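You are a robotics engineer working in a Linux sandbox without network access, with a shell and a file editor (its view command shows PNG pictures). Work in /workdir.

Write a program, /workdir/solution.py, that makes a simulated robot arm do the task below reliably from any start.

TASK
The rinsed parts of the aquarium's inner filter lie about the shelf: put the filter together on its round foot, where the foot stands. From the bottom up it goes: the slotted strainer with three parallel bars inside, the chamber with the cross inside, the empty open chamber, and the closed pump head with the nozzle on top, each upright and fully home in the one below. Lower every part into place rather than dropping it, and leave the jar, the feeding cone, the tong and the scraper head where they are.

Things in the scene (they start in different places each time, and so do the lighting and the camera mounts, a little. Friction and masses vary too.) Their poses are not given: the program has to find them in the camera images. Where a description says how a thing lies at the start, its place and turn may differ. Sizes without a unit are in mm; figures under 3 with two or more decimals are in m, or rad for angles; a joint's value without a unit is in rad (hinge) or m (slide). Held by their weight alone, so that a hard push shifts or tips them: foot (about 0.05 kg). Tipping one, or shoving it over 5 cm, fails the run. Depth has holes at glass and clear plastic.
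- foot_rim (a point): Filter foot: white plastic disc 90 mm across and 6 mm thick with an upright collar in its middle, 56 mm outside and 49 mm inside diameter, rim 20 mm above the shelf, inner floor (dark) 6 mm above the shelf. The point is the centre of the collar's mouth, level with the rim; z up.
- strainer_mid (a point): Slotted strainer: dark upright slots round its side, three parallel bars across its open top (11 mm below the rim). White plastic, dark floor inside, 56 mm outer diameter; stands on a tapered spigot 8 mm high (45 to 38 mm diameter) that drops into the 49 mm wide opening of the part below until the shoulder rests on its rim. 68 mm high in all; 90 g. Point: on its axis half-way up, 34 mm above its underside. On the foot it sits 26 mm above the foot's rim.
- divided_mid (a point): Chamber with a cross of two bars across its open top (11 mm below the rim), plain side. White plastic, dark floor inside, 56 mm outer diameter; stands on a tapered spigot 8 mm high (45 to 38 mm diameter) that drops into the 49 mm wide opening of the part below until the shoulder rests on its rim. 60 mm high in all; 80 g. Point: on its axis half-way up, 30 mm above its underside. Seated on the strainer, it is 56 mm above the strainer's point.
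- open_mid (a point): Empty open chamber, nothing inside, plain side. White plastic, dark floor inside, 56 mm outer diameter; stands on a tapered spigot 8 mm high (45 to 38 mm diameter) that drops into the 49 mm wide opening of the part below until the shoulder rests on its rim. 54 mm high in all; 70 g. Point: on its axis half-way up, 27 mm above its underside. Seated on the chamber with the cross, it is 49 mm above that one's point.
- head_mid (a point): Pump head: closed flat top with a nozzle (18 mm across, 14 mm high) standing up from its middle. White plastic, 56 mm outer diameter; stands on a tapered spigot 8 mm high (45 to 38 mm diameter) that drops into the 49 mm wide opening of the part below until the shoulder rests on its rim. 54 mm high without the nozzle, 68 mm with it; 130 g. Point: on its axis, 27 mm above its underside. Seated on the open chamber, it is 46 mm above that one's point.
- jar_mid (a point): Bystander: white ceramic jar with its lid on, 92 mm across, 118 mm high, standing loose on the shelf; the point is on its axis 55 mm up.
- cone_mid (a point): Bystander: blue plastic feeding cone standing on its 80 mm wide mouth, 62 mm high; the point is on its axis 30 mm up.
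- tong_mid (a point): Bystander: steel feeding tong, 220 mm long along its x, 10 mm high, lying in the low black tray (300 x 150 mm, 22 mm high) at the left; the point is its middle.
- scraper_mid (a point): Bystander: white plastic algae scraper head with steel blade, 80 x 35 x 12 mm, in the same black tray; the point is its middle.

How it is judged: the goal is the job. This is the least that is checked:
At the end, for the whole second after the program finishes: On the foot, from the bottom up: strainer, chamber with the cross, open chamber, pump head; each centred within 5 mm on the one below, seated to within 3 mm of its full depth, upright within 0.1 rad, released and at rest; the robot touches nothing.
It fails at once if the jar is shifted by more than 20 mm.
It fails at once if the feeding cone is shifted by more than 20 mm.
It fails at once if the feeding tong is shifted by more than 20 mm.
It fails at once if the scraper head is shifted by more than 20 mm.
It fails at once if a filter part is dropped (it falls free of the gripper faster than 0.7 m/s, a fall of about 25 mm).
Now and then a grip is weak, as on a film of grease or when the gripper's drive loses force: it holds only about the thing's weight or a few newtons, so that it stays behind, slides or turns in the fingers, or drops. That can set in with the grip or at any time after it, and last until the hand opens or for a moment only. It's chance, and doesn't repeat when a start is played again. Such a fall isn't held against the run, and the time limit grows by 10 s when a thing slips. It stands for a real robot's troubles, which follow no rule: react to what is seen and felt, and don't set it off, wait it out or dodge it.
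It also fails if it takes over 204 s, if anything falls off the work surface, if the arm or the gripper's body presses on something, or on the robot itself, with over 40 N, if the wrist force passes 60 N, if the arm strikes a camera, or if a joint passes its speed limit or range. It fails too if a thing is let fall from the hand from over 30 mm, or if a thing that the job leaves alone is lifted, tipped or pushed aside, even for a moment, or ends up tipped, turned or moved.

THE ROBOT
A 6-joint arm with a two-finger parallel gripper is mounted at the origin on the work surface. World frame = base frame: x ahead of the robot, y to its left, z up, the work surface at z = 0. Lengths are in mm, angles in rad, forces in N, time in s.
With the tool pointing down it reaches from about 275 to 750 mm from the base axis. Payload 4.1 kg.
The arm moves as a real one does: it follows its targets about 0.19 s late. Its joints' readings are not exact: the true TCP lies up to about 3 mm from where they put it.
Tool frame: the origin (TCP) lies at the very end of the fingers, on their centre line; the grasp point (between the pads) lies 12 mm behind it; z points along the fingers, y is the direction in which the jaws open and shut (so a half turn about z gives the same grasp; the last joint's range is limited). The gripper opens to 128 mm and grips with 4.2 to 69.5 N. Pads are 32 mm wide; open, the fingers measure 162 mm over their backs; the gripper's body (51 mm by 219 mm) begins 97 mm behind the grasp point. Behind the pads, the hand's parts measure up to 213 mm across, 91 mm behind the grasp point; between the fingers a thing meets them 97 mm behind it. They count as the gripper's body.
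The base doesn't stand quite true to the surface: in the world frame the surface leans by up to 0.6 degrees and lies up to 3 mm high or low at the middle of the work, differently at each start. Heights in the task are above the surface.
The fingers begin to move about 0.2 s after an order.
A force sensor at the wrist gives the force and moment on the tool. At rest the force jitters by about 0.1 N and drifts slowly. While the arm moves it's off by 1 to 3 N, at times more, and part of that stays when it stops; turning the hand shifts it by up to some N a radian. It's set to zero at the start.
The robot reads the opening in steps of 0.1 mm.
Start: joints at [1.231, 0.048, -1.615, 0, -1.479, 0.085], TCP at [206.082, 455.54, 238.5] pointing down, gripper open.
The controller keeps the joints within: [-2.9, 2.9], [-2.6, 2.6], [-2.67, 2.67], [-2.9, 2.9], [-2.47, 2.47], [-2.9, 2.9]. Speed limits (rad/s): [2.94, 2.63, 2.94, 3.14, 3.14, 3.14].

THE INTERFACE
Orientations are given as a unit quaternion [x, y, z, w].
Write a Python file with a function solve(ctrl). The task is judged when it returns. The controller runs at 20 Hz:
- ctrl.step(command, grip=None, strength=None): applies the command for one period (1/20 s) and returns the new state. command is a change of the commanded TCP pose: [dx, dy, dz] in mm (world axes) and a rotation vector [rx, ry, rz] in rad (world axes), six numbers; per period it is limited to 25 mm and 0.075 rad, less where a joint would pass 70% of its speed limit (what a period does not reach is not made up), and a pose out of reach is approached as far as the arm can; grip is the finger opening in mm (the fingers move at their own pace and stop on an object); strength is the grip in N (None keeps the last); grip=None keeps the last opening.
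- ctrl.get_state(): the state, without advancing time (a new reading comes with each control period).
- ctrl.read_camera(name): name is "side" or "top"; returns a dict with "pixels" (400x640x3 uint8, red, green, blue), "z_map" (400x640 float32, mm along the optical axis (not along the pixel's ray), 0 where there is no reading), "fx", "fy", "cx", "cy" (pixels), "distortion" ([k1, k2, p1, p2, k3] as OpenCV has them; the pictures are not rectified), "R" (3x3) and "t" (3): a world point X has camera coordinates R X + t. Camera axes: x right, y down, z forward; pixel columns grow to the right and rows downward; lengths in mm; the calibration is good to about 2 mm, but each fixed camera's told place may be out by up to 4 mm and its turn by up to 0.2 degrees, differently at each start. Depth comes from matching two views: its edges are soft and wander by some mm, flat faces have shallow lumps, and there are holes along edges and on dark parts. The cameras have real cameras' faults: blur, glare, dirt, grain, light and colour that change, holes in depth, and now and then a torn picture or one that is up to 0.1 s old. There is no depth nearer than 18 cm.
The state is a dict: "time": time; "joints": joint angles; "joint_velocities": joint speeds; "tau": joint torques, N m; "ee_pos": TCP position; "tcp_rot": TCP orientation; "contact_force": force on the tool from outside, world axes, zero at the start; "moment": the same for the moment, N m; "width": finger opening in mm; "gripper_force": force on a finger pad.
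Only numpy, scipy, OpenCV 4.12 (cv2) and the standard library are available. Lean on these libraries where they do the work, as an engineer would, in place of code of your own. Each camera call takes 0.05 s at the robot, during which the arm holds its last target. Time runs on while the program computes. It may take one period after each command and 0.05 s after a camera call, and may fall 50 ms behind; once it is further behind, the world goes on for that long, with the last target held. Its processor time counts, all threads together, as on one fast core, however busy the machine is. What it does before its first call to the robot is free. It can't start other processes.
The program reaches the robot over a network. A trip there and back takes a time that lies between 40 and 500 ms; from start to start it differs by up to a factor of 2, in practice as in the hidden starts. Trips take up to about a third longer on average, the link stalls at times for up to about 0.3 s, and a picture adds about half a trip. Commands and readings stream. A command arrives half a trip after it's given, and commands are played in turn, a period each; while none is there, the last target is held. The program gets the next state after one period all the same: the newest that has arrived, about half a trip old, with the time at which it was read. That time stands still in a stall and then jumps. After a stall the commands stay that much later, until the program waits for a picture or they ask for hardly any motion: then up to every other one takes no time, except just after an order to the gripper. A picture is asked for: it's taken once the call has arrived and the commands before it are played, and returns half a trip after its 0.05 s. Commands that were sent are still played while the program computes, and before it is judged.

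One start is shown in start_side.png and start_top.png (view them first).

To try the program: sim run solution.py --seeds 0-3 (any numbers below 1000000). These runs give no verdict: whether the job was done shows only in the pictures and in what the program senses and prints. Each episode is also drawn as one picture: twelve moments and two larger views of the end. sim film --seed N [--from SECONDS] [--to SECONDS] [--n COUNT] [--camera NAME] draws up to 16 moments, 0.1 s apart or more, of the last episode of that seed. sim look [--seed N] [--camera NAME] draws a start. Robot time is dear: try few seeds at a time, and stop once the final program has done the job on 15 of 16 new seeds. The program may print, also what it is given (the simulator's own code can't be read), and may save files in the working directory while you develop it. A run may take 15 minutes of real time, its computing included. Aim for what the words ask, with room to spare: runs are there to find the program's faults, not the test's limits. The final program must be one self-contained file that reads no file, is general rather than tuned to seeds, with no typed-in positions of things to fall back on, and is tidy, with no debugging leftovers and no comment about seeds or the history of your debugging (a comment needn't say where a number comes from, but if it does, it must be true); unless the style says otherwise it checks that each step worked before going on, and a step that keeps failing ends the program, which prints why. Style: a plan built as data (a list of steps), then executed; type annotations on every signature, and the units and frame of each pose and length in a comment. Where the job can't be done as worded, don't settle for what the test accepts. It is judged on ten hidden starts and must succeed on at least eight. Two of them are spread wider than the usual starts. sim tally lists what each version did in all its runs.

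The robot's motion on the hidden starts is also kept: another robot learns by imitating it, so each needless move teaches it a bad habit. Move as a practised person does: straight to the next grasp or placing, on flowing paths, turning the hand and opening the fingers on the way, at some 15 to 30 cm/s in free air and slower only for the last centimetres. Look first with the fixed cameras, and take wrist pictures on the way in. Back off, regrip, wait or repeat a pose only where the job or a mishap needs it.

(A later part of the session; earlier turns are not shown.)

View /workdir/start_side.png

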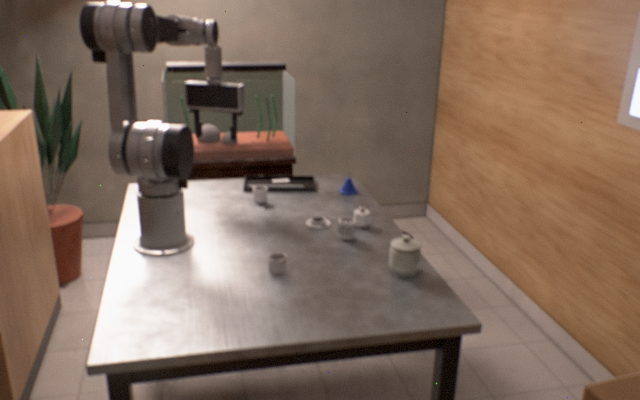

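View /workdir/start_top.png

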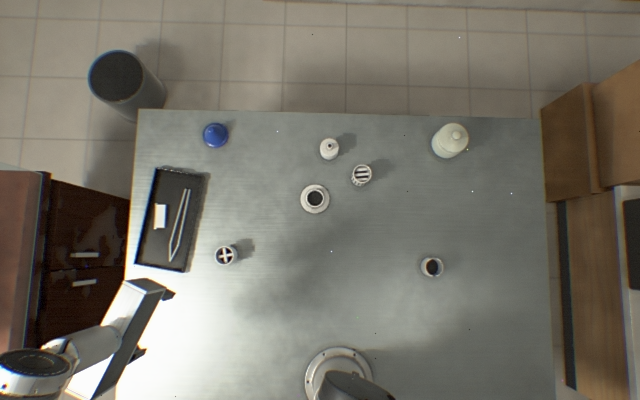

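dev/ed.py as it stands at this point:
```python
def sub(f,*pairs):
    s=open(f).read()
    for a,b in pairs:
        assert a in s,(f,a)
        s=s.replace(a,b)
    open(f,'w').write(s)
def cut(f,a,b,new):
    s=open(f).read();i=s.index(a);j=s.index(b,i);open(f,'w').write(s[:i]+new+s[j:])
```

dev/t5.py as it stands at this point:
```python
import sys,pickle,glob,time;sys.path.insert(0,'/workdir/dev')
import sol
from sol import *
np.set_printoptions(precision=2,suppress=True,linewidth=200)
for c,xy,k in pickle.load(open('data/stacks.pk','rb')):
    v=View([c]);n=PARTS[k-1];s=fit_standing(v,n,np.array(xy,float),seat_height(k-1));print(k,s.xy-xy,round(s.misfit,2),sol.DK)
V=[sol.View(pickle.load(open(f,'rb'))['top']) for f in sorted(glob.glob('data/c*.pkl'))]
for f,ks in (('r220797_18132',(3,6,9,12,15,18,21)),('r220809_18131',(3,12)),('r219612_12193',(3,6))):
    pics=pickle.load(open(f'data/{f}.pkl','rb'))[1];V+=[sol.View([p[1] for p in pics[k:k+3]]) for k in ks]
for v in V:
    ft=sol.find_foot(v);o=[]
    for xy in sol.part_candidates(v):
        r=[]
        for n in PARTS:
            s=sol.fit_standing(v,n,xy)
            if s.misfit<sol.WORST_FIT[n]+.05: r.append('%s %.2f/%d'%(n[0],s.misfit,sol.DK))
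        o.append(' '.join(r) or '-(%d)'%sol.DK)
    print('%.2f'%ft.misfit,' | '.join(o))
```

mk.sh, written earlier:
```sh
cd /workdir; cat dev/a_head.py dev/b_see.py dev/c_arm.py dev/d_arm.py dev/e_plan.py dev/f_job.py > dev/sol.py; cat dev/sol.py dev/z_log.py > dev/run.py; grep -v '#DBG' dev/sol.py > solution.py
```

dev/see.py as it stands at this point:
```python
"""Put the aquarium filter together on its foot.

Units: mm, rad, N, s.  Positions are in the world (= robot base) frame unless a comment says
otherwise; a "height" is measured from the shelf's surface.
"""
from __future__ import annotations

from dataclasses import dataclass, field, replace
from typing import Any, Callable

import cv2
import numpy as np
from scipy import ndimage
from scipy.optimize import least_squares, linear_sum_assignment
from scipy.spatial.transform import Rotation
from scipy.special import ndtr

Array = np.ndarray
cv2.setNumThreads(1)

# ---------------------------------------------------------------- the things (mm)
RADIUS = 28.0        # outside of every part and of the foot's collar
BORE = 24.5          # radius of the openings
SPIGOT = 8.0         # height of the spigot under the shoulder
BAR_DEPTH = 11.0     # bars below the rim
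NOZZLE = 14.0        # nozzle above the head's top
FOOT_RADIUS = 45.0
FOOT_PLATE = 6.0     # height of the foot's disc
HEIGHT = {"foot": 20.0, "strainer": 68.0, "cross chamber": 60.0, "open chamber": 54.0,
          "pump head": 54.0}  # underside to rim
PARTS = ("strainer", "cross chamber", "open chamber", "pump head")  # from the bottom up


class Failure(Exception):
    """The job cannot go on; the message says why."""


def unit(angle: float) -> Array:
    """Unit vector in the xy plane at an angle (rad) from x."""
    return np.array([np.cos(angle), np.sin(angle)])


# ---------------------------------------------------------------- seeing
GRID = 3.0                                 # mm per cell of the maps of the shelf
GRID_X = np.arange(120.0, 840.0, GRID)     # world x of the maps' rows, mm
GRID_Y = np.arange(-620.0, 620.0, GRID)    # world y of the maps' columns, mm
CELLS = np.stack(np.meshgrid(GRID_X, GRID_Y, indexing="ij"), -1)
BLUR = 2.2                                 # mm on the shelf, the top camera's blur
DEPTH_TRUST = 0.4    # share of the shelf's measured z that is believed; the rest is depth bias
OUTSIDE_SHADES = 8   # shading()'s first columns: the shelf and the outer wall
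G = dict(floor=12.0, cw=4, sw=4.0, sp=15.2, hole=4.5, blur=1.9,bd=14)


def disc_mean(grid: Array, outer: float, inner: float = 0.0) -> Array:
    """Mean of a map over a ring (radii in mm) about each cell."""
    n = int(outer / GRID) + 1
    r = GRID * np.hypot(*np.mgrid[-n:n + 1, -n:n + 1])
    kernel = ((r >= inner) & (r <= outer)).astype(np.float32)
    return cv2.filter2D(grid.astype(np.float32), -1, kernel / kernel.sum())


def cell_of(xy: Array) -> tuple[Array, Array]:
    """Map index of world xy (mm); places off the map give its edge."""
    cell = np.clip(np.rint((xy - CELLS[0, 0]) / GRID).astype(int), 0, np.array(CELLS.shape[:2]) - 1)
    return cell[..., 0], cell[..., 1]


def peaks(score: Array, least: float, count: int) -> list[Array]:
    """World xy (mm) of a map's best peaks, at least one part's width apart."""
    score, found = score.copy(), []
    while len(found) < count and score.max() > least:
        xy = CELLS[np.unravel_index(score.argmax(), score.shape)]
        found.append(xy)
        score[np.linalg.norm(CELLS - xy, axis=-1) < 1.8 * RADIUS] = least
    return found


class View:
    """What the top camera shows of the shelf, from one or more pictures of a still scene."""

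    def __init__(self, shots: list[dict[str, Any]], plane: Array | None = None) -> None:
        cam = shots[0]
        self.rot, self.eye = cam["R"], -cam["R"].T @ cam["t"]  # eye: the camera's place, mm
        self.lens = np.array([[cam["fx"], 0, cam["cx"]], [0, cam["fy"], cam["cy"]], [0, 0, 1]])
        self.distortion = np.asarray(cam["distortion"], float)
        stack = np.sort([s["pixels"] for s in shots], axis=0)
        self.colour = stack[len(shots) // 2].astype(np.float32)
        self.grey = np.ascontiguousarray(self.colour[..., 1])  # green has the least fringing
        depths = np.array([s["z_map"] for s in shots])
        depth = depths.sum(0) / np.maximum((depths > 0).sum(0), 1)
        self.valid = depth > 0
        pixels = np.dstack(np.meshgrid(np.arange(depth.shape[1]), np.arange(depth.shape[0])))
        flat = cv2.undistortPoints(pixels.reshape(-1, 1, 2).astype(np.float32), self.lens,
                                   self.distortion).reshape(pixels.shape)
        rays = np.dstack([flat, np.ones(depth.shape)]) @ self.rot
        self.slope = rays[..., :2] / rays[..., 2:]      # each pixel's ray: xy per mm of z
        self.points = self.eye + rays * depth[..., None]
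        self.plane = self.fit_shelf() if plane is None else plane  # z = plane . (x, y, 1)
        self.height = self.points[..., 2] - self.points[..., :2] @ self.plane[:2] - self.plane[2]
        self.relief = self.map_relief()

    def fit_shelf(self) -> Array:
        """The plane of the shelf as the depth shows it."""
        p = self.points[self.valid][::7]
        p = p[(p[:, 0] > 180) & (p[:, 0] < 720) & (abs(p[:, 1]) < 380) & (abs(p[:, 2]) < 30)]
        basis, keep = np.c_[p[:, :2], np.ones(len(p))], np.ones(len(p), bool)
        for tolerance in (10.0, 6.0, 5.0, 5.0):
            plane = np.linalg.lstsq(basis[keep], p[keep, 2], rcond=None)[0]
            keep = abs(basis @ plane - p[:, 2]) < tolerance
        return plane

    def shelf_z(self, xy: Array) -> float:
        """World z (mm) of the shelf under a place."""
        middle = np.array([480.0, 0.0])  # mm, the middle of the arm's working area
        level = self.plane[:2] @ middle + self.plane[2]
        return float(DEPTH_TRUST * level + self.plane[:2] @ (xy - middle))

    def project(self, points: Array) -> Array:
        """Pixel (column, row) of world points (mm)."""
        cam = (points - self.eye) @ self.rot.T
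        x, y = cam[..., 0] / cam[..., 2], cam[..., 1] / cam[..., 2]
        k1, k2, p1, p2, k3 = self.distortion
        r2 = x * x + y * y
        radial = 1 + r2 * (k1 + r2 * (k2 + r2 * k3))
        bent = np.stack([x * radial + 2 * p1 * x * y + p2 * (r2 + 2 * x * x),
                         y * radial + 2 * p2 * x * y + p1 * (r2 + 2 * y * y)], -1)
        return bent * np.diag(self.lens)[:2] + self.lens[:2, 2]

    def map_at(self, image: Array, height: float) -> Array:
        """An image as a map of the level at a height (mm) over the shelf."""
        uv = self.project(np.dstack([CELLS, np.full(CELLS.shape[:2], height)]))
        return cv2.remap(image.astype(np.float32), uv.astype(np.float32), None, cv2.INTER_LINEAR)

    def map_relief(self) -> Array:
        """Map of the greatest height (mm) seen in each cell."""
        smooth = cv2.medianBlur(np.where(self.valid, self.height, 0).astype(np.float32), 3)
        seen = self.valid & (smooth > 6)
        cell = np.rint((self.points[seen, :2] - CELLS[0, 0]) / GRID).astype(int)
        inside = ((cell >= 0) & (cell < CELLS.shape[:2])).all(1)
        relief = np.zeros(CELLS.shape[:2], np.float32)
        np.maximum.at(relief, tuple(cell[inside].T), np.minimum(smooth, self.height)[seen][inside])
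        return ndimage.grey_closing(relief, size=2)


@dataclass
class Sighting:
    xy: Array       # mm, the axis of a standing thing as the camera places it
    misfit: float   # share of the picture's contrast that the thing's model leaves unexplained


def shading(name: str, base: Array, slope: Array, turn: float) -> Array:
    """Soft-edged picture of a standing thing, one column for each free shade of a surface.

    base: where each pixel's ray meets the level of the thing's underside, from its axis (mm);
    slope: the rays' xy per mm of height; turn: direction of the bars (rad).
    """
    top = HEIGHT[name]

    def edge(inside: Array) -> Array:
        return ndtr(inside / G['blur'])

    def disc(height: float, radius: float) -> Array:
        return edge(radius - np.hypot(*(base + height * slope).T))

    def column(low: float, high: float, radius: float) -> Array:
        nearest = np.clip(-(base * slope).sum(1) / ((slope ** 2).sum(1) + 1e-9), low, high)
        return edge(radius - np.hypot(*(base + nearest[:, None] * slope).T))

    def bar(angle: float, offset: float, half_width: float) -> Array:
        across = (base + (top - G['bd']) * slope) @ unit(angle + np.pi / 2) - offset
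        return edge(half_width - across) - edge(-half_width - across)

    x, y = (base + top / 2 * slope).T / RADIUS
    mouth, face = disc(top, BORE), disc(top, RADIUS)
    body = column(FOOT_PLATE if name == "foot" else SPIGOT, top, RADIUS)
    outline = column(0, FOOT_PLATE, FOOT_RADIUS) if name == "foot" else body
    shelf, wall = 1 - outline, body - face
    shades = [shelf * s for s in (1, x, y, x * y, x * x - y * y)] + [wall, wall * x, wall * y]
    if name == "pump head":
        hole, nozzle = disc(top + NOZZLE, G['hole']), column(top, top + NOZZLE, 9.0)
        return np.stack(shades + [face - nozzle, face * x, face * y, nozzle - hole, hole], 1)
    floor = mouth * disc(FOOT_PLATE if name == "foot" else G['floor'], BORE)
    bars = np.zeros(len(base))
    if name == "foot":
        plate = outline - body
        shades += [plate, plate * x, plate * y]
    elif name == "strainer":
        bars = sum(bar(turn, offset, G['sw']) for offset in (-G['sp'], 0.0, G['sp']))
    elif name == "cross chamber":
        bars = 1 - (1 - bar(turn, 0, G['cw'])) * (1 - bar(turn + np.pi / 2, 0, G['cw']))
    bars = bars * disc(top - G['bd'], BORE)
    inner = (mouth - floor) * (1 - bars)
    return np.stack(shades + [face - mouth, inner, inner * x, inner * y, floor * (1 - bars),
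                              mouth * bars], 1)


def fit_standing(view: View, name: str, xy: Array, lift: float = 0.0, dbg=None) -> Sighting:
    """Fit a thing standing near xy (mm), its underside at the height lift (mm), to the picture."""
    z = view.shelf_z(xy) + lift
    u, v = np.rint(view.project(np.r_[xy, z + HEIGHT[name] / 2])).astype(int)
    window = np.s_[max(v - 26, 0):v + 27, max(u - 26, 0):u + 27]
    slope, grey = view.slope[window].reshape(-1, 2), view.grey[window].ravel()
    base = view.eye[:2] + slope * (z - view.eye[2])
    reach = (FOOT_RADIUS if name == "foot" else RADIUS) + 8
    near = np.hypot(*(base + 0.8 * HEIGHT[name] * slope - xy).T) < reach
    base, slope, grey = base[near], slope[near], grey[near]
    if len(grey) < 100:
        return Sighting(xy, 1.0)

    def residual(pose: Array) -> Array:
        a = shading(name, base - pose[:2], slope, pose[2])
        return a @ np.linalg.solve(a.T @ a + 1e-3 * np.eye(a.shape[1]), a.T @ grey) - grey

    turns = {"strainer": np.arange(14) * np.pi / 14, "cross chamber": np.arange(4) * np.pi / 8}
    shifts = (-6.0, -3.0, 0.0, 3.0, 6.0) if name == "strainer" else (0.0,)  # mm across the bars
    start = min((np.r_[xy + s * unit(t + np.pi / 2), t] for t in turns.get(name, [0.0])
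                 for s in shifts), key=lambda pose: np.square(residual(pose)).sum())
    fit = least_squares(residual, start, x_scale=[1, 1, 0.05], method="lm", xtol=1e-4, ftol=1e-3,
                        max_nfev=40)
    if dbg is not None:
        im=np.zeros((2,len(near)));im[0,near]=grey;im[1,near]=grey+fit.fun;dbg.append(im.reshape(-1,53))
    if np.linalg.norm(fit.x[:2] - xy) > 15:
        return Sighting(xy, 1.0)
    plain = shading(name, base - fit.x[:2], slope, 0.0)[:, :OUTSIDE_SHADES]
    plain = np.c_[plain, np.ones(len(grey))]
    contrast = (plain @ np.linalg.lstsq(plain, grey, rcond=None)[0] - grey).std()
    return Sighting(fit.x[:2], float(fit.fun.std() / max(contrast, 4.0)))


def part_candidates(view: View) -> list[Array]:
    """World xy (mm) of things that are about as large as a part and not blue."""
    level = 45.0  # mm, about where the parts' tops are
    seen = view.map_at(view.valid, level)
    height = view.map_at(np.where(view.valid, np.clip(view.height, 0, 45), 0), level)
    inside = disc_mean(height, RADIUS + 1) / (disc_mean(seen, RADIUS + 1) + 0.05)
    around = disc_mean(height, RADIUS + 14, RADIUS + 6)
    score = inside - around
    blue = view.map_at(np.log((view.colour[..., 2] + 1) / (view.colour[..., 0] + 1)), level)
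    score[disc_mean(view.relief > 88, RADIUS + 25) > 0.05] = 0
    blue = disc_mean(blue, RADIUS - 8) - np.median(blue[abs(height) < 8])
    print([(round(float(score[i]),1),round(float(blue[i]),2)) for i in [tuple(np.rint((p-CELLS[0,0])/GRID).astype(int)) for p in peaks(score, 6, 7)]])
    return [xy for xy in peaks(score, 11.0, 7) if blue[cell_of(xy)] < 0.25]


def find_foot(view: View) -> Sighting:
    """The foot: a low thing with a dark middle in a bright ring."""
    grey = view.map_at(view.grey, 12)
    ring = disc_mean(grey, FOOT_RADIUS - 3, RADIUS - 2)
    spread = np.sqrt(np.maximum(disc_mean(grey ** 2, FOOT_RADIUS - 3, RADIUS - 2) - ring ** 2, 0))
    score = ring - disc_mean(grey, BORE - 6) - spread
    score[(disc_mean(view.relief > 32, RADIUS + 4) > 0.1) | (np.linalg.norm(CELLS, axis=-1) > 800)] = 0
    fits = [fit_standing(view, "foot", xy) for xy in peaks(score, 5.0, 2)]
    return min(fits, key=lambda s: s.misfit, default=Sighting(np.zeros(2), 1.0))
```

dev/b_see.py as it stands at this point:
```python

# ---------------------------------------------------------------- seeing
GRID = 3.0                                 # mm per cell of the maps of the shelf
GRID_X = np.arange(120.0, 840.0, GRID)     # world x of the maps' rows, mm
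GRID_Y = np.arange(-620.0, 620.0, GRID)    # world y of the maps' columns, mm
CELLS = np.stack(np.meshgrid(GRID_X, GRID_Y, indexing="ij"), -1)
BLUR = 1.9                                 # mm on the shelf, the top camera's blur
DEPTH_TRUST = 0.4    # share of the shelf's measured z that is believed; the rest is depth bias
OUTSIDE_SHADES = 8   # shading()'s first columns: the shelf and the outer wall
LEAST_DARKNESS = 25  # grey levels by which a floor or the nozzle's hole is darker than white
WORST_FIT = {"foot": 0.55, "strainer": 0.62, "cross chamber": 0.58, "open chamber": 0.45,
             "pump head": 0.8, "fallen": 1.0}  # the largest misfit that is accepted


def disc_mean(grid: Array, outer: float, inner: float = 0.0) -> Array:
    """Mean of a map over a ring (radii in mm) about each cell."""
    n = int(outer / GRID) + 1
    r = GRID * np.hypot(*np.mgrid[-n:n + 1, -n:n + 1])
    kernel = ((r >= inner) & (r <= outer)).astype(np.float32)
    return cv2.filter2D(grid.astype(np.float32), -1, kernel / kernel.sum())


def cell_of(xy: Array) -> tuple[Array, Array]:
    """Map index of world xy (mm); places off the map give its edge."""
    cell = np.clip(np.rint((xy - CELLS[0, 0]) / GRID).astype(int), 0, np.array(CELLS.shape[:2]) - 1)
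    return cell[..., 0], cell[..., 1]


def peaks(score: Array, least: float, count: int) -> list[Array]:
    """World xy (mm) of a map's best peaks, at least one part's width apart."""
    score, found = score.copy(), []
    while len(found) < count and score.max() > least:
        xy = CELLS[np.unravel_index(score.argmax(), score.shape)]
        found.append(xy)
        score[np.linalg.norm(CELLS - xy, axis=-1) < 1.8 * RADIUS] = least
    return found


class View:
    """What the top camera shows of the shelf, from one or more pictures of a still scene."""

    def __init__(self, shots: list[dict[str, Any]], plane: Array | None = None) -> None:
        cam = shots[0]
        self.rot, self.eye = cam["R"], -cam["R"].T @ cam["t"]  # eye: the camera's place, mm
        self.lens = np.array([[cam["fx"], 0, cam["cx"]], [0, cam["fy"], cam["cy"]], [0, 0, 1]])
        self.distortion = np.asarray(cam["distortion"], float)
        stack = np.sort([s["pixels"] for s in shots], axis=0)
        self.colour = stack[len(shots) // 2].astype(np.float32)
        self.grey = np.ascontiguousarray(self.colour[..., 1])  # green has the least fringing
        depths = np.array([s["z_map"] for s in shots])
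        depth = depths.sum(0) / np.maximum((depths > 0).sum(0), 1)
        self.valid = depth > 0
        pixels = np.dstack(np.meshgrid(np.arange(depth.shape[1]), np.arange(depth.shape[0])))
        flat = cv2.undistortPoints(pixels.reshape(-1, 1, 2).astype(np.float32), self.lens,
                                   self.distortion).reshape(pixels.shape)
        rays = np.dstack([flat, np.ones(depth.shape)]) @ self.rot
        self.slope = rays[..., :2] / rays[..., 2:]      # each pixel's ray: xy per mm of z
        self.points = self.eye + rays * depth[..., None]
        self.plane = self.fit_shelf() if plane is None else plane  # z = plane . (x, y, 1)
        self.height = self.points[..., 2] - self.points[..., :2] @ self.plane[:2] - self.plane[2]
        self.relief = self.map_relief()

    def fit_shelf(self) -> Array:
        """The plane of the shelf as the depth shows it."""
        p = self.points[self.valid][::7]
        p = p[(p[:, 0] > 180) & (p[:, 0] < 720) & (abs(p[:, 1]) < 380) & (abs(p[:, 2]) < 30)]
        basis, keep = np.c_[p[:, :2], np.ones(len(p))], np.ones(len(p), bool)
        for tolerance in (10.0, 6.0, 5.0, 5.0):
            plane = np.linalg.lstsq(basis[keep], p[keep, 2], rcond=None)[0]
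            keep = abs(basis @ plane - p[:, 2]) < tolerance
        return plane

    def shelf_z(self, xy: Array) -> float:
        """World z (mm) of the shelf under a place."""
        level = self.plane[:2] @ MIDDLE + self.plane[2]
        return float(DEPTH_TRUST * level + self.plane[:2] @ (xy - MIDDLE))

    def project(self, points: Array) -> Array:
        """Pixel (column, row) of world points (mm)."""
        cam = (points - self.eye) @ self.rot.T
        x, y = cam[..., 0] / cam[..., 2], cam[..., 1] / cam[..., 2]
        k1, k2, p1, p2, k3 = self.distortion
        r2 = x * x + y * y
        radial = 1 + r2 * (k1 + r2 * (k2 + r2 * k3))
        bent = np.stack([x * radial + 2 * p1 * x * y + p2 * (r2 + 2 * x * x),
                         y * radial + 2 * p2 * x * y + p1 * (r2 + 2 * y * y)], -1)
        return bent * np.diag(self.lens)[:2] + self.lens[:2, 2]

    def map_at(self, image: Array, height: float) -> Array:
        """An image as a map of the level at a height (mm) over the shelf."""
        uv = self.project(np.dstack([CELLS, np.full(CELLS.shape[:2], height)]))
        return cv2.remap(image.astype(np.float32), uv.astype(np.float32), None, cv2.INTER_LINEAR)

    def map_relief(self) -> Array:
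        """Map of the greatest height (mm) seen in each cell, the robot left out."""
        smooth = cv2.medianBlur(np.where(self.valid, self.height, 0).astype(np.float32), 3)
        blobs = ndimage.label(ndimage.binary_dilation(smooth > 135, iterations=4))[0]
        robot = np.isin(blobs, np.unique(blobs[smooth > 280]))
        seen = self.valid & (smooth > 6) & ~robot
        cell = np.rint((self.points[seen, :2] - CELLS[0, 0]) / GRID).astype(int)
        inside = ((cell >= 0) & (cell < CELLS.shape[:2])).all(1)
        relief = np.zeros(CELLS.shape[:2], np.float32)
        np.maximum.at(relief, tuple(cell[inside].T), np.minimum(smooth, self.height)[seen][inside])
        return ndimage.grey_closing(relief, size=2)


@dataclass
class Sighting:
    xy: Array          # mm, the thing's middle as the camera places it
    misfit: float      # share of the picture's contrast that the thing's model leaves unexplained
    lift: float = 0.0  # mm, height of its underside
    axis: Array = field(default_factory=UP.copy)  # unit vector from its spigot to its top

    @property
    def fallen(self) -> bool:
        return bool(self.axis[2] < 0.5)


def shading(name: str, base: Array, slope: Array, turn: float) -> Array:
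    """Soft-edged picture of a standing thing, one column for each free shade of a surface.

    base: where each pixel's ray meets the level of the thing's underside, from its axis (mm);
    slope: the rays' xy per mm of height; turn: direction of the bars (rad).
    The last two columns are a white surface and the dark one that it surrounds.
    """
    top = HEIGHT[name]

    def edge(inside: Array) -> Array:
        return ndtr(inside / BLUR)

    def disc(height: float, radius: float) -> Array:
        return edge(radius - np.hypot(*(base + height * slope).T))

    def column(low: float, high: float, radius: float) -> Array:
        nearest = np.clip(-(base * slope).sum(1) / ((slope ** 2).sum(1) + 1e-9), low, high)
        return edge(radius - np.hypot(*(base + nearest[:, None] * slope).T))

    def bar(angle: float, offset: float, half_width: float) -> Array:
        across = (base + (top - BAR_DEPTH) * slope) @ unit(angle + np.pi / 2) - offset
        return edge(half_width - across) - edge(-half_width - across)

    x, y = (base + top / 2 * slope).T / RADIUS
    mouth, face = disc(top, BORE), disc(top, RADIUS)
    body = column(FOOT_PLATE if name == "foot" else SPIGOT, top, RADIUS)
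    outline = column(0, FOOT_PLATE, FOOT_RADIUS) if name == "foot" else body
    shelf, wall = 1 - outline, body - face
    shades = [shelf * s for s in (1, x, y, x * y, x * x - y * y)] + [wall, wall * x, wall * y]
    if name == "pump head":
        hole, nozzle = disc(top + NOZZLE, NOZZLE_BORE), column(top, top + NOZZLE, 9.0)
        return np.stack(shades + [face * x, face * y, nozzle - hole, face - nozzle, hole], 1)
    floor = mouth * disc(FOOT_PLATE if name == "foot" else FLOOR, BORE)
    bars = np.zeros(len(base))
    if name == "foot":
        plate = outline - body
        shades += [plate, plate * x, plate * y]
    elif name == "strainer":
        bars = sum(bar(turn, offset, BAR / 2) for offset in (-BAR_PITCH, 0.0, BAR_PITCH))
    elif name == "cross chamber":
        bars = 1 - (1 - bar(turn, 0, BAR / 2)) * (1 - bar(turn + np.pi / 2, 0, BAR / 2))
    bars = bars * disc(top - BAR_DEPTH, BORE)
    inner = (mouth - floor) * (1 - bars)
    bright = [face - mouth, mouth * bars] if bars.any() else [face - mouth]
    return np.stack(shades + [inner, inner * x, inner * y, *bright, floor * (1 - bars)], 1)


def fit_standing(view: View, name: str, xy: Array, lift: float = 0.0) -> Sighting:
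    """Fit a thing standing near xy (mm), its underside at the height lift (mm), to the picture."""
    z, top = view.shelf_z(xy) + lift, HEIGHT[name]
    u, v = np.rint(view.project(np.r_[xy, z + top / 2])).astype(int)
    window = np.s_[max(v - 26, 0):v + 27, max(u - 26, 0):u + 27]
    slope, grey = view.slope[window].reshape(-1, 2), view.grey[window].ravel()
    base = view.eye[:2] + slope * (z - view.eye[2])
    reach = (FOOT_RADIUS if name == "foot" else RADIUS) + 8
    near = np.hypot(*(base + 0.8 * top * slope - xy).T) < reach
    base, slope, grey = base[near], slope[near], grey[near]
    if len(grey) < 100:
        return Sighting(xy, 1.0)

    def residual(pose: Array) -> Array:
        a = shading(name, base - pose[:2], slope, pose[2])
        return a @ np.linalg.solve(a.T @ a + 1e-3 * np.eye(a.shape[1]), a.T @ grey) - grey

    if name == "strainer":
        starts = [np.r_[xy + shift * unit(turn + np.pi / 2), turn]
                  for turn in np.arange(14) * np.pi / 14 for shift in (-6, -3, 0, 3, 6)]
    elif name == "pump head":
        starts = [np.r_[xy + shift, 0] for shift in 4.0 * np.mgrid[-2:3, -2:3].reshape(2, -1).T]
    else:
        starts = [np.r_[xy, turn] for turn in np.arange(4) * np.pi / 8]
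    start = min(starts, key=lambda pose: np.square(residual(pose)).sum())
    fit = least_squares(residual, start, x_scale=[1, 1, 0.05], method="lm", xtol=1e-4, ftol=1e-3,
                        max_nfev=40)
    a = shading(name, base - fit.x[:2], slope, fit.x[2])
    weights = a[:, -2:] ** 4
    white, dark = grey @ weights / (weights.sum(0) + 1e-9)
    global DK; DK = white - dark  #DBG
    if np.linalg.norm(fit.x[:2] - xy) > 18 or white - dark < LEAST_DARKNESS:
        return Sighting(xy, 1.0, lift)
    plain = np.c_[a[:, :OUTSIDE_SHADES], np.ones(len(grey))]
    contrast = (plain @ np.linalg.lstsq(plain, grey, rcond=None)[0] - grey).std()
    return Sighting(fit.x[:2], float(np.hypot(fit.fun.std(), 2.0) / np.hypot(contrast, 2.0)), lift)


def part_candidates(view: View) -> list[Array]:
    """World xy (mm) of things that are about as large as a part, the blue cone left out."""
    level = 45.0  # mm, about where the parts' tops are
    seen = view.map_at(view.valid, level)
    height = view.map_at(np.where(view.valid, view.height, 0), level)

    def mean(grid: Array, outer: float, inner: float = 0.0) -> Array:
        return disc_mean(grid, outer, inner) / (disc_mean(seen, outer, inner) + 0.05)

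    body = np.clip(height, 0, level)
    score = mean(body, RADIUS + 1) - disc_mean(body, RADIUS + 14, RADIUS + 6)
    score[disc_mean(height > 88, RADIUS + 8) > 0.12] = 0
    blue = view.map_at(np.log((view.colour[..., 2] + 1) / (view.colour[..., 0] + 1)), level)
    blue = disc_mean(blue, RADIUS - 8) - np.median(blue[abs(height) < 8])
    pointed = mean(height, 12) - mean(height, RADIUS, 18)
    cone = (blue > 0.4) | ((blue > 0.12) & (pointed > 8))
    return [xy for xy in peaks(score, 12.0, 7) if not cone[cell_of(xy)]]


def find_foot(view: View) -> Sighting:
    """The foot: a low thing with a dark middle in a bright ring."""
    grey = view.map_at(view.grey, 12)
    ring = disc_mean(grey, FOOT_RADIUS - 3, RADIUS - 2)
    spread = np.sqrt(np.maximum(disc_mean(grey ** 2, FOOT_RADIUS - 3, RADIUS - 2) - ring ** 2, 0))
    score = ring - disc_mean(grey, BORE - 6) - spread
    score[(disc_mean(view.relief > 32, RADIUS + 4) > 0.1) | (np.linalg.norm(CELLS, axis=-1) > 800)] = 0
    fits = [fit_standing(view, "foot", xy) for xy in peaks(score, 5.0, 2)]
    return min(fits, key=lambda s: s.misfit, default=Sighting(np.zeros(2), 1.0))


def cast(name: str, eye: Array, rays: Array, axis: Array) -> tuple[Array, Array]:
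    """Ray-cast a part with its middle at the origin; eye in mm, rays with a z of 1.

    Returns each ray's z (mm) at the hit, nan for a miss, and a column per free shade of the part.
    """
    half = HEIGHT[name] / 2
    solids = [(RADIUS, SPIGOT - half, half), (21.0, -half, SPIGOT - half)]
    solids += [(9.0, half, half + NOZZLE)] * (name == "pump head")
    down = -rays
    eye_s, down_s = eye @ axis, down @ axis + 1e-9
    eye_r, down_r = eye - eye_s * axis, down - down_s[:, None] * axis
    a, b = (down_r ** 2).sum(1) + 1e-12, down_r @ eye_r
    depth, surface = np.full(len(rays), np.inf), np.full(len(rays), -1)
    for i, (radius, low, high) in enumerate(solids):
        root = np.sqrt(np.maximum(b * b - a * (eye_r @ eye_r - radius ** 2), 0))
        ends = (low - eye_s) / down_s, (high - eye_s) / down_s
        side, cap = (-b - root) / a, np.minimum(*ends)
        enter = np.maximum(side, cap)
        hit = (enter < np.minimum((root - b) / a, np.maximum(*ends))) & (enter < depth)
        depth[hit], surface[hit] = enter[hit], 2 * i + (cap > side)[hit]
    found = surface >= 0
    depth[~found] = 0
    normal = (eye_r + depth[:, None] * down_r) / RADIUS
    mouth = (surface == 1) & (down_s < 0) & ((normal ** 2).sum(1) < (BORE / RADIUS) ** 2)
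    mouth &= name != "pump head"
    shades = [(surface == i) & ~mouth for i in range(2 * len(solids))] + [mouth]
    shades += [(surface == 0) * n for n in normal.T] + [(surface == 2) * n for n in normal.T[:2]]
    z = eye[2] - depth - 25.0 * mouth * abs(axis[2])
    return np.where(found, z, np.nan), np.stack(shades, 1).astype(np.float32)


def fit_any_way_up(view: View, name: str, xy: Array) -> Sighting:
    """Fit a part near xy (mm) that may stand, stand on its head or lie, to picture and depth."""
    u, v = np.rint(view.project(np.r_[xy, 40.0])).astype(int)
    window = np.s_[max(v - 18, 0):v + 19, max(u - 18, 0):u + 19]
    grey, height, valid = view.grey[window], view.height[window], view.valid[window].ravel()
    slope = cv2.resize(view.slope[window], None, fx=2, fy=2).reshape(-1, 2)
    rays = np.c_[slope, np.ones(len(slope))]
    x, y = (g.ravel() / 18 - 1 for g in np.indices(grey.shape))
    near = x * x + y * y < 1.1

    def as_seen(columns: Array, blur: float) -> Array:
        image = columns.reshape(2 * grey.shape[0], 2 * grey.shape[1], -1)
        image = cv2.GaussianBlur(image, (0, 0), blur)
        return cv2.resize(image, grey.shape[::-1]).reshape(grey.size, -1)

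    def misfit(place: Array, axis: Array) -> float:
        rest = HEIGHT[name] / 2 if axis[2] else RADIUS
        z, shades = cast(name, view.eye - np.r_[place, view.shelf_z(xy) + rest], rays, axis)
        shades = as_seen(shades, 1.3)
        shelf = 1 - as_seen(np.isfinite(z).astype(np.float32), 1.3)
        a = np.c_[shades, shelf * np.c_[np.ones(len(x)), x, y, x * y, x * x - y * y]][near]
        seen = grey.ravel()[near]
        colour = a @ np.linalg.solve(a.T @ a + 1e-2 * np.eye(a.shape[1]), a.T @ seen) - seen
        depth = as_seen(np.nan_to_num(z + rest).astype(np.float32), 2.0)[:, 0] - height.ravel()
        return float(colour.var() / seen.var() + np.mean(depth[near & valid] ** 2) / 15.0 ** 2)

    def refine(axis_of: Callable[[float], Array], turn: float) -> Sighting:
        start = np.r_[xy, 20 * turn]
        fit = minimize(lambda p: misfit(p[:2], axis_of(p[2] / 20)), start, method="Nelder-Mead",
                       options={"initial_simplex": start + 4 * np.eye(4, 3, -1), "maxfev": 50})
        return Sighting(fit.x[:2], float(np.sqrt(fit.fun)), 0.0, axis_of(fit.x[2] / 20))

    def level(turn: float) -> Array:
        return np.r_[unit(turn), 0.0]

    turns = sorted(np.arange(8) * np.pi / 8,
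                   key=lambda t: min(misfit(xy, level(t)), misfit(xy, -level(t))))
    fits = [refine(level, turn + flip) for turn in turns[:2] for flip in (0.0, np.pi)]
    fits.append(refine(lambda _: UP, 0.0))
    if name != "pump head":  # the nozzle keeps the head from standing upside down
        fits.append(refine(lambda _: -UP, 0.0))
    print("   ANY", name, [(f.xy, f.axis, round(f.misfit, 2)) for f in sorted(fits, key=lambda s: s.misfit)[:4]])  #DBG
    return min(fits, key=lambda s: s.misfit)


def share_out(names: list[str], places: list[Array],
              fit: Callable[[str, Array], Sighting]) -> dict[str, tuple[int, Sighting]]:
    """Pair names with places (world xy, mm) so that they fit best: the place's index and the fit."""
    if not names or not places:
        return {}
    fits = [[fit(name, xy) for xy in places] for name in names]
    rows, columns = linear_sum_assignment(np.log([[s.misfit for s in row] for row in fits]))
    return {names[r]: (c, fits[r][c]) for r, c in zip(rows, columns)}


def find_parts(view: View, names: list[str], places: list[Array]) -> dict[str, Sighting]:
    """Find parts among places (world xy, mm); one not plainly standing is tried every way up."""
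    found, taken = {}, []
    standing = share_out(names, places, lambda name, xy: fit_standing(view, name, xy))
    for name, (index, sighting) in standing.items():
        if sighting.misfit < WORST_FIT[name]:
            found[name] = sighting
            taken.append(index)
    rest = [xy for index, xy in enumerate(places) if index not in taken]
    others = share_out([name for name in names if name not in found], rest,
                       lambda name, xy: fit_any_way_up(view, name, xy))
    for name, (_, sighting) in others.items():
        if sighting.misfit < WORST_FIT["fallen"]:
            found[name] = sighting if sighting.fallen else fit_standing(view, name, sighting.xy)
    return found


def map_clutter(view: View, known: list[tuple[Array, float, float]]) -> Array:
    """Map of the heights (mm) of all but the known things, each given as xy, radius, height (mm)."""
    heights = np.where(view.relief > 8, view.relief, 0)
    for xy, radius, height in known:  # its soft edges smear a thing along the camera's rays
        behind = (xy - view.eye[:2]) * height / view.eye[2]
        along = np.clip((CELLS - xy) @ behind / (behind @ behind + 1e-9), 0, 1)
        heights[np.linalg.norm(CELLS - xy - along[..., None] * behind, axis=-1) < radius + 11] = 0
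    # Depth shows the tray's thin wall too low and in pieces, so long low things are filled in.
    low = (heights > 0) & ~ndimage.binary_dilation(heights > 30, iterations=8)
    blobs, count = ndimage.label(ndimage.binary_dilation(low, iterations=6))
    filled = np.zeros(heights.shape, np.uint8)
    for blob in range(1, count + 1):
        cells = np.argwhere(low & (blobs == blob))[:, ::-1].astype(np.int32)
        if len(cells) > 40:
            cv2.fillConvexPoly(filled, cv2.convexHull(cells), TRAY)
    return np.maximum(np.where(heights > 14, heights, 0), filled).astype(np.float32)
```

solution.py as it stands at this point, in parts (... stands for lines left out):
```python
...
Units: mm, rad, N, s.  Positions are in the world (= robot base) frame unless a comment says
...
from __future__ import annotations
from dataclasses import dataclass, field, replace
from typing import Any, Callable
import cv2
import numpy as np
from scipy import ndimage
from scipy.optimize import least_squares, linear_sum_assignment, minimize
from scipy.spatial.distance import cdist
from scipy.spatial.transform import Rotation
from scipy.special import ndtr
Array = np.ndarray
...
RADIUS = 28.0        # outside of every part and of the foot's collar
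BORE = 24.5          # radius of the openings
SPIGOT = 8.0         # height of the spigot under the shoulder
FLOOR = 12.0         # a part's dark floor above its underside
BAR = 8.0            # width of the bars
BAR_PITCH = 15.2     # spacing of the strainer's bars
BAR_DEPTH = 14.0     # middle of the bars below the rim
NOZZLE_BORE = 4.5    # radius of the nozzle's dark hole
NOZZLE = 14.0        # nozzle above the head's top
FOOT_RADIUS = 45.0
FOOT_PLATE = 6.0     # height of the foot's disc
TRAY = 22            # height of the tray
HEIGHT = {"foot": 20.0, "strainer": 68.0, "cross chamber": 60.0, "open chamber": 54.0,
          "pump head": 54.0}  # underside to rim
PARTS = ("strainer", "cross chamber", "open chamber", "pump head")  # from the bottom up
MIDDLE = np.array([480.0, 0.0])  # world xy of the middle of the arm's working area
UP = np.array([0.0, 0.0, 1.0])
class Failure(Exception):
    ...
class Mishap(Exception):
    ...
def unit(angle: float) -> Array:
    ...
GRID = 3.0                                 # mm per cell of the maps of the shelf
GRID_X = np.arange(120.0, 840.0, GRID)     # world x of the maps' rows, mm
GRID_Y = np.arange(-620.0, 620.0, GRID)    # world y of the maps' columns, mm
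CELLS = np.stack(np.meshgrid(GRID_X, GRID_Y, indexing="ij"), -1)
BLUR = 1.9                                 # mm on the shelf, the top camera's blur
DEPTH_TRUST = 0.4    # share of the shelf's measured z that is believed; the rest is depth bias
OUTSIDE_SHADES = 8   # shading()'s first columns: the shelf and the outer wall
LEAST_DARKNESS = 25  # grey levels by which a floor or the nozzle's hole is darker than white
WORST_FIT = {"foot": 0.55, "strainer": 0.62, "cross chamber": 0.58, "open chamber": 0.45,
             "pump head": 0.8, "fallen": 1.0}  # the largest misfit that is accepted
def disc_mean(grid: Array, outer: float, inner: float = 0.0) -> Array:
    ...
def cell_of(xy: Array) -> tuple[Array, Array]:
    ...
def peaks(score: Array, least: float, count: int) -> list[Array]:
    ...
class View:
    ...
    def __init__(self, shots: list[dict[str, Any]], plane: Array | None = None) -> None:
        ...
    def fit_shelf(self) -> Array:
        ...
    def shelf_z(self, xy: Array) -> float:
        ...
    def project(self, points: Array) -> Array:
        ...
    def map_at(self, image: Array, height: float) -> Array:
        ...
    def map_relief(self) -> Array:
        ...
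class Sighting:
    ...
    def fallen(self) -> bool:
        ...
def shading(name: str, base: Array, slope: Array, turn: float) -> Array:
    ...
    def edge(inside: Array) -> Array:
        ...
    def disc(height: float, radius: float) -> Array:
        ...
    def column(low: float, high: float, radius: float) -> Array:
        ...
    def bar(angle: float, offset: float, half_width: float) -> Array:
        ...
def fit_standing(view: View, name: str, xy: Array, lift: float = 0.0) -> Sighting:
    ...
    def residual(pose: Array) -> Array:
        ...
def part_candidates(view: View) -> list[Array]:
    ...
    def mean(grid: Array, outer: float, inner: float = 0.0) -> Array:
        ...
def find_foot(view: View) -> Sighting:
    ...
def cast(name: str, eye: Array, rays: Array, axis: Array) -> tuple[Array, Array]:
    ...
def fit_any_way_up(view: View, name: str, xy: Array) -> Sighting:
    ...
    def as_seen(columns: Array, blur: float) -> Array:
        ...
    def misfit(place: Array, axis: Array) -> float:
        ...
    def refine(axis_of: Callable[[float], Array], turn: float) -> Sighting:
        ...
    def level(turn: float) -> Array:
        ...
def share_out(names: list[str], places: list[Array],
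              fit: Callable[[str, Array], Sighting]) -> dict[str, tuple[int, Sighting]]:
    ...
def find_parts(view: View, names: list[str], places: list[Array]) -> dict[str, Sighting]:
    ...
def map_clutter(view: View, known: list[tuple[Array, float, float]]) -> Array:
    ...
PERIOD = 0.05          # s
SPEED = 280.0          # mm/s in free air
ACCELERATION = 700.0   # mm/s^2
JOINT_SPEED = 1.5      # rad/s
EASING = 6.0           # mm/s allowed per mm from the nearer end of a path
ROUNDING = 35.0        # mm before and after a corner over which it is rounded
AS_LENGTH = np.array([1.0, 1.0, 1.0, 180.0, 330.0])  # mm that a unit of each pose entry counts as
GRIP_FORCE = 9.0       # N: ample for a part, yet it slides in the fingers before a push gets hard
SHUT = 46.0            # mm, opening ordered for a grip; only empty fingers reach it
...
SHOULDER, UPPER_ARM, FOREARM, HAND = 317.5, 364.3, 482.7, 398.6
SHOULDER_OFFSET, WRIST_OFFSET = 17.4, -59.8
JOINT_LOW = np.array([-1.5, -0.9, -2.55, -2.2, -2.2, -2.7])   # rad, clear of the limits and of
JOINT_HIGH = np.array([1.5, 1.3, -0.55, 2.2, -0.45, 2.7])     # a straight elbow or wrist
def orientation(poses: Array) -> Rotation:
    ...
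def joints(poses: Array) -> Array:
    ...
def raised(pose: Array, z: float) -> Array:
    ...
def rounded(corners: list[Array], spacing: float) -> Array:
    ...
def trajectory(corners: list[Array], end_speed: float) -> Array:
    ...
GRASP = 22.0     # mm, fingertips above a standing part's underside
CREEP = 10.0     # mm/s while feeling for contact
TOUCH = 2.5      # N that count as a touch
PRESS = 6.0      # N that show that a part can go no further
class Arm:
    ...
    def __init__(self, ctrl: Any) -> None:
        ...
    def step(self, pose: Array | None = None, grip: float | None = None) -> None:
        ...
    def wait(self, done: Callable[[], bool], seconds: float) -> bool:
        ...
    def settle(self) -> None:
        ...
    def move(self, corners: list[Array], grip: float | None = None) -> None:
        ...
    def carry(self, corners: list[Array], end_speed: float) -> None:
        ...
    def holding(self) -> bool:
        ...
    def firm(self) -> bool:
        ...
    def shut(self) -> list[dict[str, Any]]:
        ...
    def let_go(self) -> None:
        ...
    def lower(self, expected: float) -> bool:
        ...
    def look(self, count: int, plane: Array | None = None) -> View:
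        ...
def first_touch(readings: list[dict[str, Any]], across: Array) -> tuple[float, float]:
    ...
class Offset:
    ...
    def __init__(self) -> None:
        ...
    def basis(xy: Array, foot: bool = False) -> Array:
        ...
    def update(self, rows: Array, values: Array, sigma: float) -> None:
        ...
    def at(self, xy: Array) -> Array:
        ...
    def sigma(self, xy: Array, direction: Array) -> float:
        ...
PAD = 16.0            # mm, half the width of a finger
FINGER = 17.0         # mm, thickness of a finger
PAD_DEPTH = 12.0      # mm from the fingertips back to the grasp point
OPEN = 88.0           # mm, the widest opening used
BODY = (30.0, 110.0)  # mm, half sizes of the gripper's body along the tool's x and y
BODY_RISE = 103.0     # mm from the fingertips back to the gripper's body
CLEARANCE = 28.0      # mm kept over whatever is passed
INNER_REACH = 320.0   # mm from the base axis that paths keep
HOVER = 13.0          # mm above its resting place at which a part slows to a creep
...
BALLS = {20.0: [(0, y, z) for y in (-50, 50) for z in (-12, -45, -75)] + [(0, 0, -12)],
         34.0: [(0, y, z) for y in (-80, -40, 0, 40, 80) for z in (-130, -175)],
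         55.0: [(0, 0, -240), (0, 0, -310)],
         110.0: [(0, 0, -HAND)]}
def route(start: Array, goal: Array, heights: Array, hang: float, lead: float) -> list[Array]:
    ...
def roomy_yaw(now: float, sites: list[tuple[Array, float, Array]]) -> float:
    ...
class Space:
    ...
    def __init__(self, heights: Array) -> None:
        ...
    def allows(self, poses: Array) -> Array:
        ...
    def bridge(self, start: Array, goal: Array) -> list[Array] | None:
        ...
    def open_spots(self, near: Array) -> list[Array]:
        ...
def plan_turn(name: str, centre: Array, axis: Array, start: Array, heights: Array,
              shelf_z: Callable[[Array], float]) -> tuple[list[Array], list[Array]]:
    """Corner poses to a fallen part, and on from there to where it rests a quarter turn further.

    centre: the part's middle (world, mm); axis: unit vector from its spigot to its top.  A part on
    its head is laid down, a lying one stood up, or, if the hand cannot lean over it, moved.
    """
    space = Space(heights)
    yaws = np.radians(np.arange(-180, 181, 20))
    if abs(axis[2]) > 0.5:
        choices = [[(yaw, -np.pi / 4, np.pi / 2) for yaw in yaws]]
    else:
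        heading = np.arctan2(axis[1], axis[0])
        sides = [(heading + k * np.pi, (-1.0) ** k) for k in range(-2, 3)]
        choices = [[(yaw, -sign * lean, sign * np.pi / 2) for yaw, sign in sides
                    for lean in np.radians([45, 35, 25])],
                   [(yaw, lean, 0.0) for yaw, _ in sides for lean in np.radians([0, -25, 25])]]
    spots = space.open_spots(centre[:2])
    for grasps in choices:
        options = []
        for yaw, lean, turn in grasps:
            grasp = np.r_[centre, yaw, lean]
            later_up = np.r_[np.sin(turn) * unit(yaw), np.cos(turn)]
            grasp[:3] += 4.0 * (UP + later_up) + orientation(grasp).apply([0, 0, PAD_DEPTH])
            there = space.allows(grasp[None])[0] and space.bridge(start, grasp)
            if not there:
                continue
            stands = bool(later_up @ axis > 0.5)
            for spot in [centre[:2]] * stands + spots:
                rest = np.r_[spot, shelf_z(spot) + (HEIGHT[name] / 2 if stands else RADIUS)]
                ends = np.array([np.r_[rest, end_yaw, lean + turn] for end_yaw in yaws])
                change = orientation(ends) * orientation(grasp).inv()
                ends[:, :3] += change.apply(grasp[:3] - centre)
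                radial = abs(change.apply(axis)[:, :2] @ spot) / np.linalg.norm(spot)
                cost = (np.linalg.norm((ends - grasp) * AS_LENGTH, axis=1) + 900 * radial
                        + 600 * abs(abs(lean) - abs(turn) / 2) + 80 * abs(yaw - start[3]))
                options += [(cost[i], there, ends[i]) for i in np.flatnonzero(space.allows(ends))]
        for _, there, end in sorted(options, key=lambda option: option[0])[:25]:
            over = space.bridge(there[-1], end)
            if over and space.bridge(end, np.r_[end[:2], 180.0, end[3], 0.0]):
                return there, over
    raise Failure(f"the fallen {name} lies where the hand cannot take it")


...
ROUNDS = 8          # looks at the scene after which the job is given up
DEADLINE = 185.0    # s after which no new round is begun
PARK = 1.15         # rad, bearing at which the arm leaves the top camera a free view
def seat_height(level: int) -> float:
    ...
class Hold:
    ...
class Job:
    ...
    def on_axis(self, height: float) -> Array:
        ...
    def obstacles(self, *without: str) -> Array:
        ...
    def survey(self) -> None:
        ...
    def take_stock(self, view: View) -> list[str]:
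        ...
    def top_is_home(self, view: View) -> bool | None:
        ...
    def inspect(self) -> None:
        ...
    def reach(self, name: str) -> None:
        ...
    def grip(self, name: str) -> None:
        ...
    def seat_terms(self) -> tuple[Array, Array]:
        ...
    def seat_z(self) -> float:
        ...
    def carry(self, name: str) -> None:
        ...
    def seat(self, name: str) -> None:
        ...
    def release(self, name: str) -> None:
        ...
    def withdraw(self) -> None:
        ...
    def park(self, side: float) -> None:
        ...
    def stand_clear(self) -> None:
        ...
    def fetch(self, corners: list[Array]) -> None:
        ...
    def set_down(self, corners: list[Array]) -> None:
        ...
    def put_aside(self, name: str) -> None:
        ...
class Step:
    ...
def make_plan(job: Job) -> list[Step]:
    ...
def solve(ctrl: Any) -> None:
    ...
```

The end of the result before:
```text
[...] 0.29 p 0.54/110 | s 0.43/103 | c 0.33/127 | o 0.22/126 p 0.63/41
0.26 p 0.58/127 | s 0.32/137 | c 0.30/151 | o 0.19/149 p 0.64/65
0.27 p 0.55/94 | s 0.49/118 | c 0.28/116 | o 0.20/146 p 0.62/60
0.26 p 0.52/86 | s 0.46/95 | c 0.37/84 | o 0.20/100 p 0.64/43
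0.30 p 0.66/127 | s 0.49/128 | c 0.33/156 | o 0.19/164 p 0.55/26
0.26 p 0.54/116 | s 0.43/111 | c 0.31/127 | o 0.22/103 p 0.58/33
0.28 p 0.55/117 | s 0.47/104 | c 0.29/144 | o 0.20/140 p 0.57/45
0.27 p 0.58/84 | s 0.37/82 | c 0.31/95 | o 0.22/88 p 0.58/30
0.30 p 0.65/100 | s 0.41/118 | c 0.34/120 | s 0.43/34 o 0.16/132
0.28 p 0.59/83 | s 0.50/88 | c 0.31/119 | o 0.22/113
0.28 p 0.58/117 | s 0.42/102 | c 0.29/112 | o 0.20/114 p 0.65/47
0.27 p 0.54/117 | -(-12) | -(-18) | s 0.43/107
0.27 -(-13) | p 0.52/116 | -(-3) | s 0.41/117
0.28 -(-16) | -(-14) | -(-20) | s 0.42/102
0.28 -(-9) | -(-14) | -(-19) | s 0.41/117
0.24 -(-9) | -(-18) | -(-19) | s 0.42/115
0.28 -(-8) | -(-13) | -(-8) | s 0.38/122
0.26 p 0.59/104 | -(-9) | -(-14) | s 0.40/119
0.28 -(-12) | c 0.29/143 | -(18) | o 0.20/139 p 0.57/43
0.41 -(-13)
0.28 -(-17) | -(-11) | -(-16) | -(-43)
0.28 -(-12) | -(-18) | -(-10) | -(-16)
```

```bash
cd /workdir; python3 - <<'E'
import sys;sys.path.insert(0,'dev')
from ed import *
cut('dev/b_see.py','    if name == "strainer":\n        starts',"    start = min(starts",'''    turns = {"strainer": np.arange(14) * np.pi / 14, "cross chamber": np.arange(4) * np.pi / 8}
    if lift or name == "pump head":
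        shifts = 4.0 * np.mgrid[-2:3, -2:3].reshape(2, -1).T  # mm
        starts = [np.r_[xy + shift, turn] for turn in turns.get(name, [0.0]) for shift in shifts]
    else:
        shifts = (-6, -3, 0, 3, 6) if name == "strainer" else (0,)  # mm across the bars
        starts = [np.r_[xy + shift * unit(turn + np.pi / 2), turn]
                  for turn in turns.get(name, [0.0]) for shift in shifts]
''')
E
sh dev/mk.sh; OMP_NUM_THREADS=1 python3 dev/t5.py | head -12
F='s/array//g; s/, (\[0., 0., 1.\])//g'
sed -i "s/^ERR=.*/ERR={'strainer':(7.5,0),'cross chamber':(0,7.5),'open chamber':(-7.5,0),'pump head':(-3,-9)}/" dev/x4.py
cat dev/sol.py dev/x4.py dev/z_log.py > dev/run2.py; sim run dev/run2.py --seeds 13 | sed "$F"
sed 's/900 \* radial/(1500 * np.random.rand(len(radial)) if RND else 900 * radial)/' dev/sol.py | cat - dev/x5.py dev/z_log.py > dev/run3.py; sim run dev/run3.py --seeds 11 | sed "$F" | cut -c1-260
```

```text
1 [ 7.45 -4.64] 0.68 100.61999848019268
2 [ 5.61 -0.17] 0.57 110.64130999922612
3 [ 3.85 -0.95] 0.39 121.44853814863765
4 [0. 0.] 1.0 -50.92620766511462
1 [6.71 5.24] 0.52 118.36101406896636
2 [10.04  2.77] 0.35 159.61445144957798
4 [0. 0.] 1.0 -33.932795711337064
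3 [-0.01 -0.78] 0.17 154.5110900507014
4 [-0.06 -0.69] 0.56 130.04449624881306
4 [2.55 1.01] 0.5 110.44962656492663
4 [-1.67  0.32] 0.45 136.5440073003371
4 [0.93 0.14] 0.59 82.12132928350968
seed 13: ran (144.83 s, 2.7 s of it while the program computed)
  peaks (forces smoothed over 0.04 s; joint_speed as a share of its limit): {'wrist_N': 19.58, 'joint_speed': 0.31}
  printed:
    SURVEY 1.5 0 [ 532.06 -353.82] 4 {'strainer': (([443.6 , 214.88]), 0.37), 'cross chamber': (([422.99, -83.45]), 0.31), 'open chamber': (([584.45, 238.6 ]), 0.22), 'pump head': (([583.  , -20.64]), 0.58)}
      YAW 1.15 18.0
       sig 0.037 2 1.68
      TOUCH strainer 1.68 0.8 e_n 1.71
    ERR [3.09 6.83]
      LOWER 8.08 False 9.9
    The strainer was not clearly felt to go home; it will be checked by eye.
      YAW 1.15 18.0
      STACK strainer [ 1.07 -4.55] 0.66 False -4.7732086
    At 13.3 s the strainer is not home; taking a fresh look.
      STACK strainer [ 0.97 -4.8 ] 0.69 False -5.7598343
    SURVEY 18.4 1 [ 532.06 -353.82] 3 {'strainer': (([ 532.1 , -353.85]), 1.0), 'cross chamber': (([423.04, -83.45]), 0.34), 'open chamber': (([584.41, 238.53]), 0.21), 'pump head': (([582.96, -20.69]), 0.56)}
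      YAW -1.15 18.0
      LOWER 3.22 True 27.8
    SURVEY 32.2 0 [ 530.6  -350.52] 4 {'strainer': (([ 365.06, -244.42]), 0.46), 'cross chamber': (([423.06, -83.45]), 0.34), 'open chamber': (([584.39, 238.59]), 0.21), 'pump head': (([583.1 , -20.67]), 0.55)}
      YAW -1.15 18.0
      TOUCH strainer 0.0 0.97 e_n -1.01
    ERR [0. 0.]
      LOWER -0.22 True 40.1
      YAW -1.15 18.0
      TOUCH cross chamber 0.0 0.85 e_n -1.09
    ERR [6.85 3.06]
      LOWER 7.78 False 47.3
    The cross chamber was not clearly felt to go home; it will be checked by eye.
      YAW -1.15 18.0
      STACK cross chamber [-5.59 -7.21] 0.64 False -4.175232
    At 51.8 s the cross chamber is not home; taking a fresh look.
      STACK cross chamber [-5.56 -7.15] 0.63 False -4.264229
    SURVEY 56.8 2 [ 530.6  -350.52] 2 {'cross chamber': (([ 530.86, -350.74]), 1.0), 'open chamber': (([584.38, 238.54]), 0.22), 'pump head': (([583.07, -20.7 ]), 0.56)}
      YAW 1.15 18.0
      LOWER 1.67 True 67.1
      STACK strainer [0.09 0.22] 0.5 True -13.1117325
    SURVEY 72.4 1 [ 530.69 -350.3 ] 3 {'cross chamber': (([ 417.1 , -192.37]), 0.37), 'open chamber': (([584.45, 238.59]), 0.22), 'pump head': (([583.08, -20.65]), 0.57)}
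      YAW -1.15 18.0
      TOUCH cross chamber 0.0 0.96 e_n -1.07
    ERR [0. 0.]
      LOWER -0.2 True 79.9
      YAW -1.15 18.0
       sig -0.064 2 1.87
      TOUCH open chamber -1.87 0.8 e_n -2.94
    ERR [-3.06  6.85]
      LOWER 3.66 False 89.7
    The open chamber was not clearly felt to go home; it will be checked by eye.
      YAW -1.15 18.0
      STACK open chamber [ 2.75 -9.21] 0.39 False -2.6967468
    At 93.2 s the open chamber is not home; taking a fresh look.
      STACK open chamber [ 3.38 -9.36] 0.4 False -4.3578033
    SURVEY 98.1 3 [ 530.69 -350.3 ] 1 {'open chamber': (([ 531.13, -350.66]), 1.0), 'pump head': (([583.02, -20.61]), 0.56)}
      YAW -1.15 18.0
      LOWER 1.3 True 106.7
      STACK cross chamber [ 0.31 -1.19] 0.39 True -13.115402
    SURVEY 111.2 2 [ 531.   -351.49] 2 {'open chamber': (([ 411.59, -195.41]), 0.19), 'pump head': (([583.04, -20.67]), 0.57)}
      YAW -1.15 18.0
      TOUCH open chamber 0.0 0.93 e_n -1.12
    ERR [0. 0.]
      LOWER -0.14 True 118.7
      YAW -1.15 18.0
      TOUCH pump head 0.0 0.96 e_n -1.81
    ERR [-9.44 -0.94]
      LOWER 8.17 False 126.5
    The pump head was not clearly felt to go home; it will be checked by eye.
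      STACK pump head [0. 0.] 1.0 False 7.318039
    At 129.8 s the pump head is not seen square on the stack; taking a fresh look.
      STACK pump head [0. 0.] 1.0 False 7.662033
    SURVEY 132.1 4 [ 531.   -351.49] 0 {'pump head': (([ 531.61, -351.99]), 1.0)}
      YAW -1.15 18.0
      LOWER 5.47 False 140.4
    Stopped: too many tries have gone wrong.
    /workdir/data/r221542_23171.pkl
seed 13 drawn, picture: /workdir/pics/film_27_13.png
1 run
seed 11: stopped at 28.67 s: the program stopped with an error, or used up its computing time (28.67 s, 0.62 s of it while the program computed)
  peaks (forces smoothed over 0.04 s; joint_speed as a share of its limit): {'wrist_N': 17.15, 'joint_speed': 0.39}
  printed:
    Traceback (most recent call last):
      File "/workdir/dev/run3.py", line 1134, in solve
        try: _solve(r)
             ~~~~~~^^^
      File "/workdir/dev/run3.py", line 1112, in solve
        for n in (PARTS[1:3] if k else (PARTS[0],PARTS[3])): turn(job,n,UP,HEIGHT[n]/2)
                                                             ~~~~^^^^^^^^^^^^^^^^^^^^^^
      File "/workdir/dev/run3.py", line 1107, in turn
        job.arm.move(Space(job.obstacles(name)).bridge(job.arm.pose,np.r_[job.arm.pose[:2],180,job.arm.pose[3],0.]))
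        ~~~~~~~~~~~~^^^^^^^^^^^^^^^^^^^^^^^^^^^^^^^^^^^^^^^^^^^^^^^^^^^^^^^^^^^^^^^^^^^^^^^^^^^^^^^^^^^^^^^^^^^^^^^^
      File "/workdir/dev/run3.py", line 541, in move
        poses = trajectory([self.pose, *corners], 0.0)
                           ^^^^^^^^^^^^^^^^^^^^^
    TypeError: Value after * must be an iterable, not NoneType
    SURVEY 1.5 0 [ 371.12 -405.31] 4 {'strainer': (([426.55, -55.07]), 0.43), 'cross chamber': (([602.78, -65.63]), 0.31), 'open chamber': (([570.09, 187.39]), 0.22), 'pump head': (([560.54,  14.07]), 0.54)}
      LOWER 2.75 True 14.0
    TRUTH cross chamber [ 576.   -161.     29.07] [-0.17 -0.98 -0.  ]
      LOWER -1.18 True 27.9
    TRUTH open chamber [567.   190.    27.62] [-0.77 -0.64 -0.  ]
    /workdir/data/r221611_25497.pkl
seed 11 drawn, picture: /workdir/pics/film_28_11.png
1 run
```

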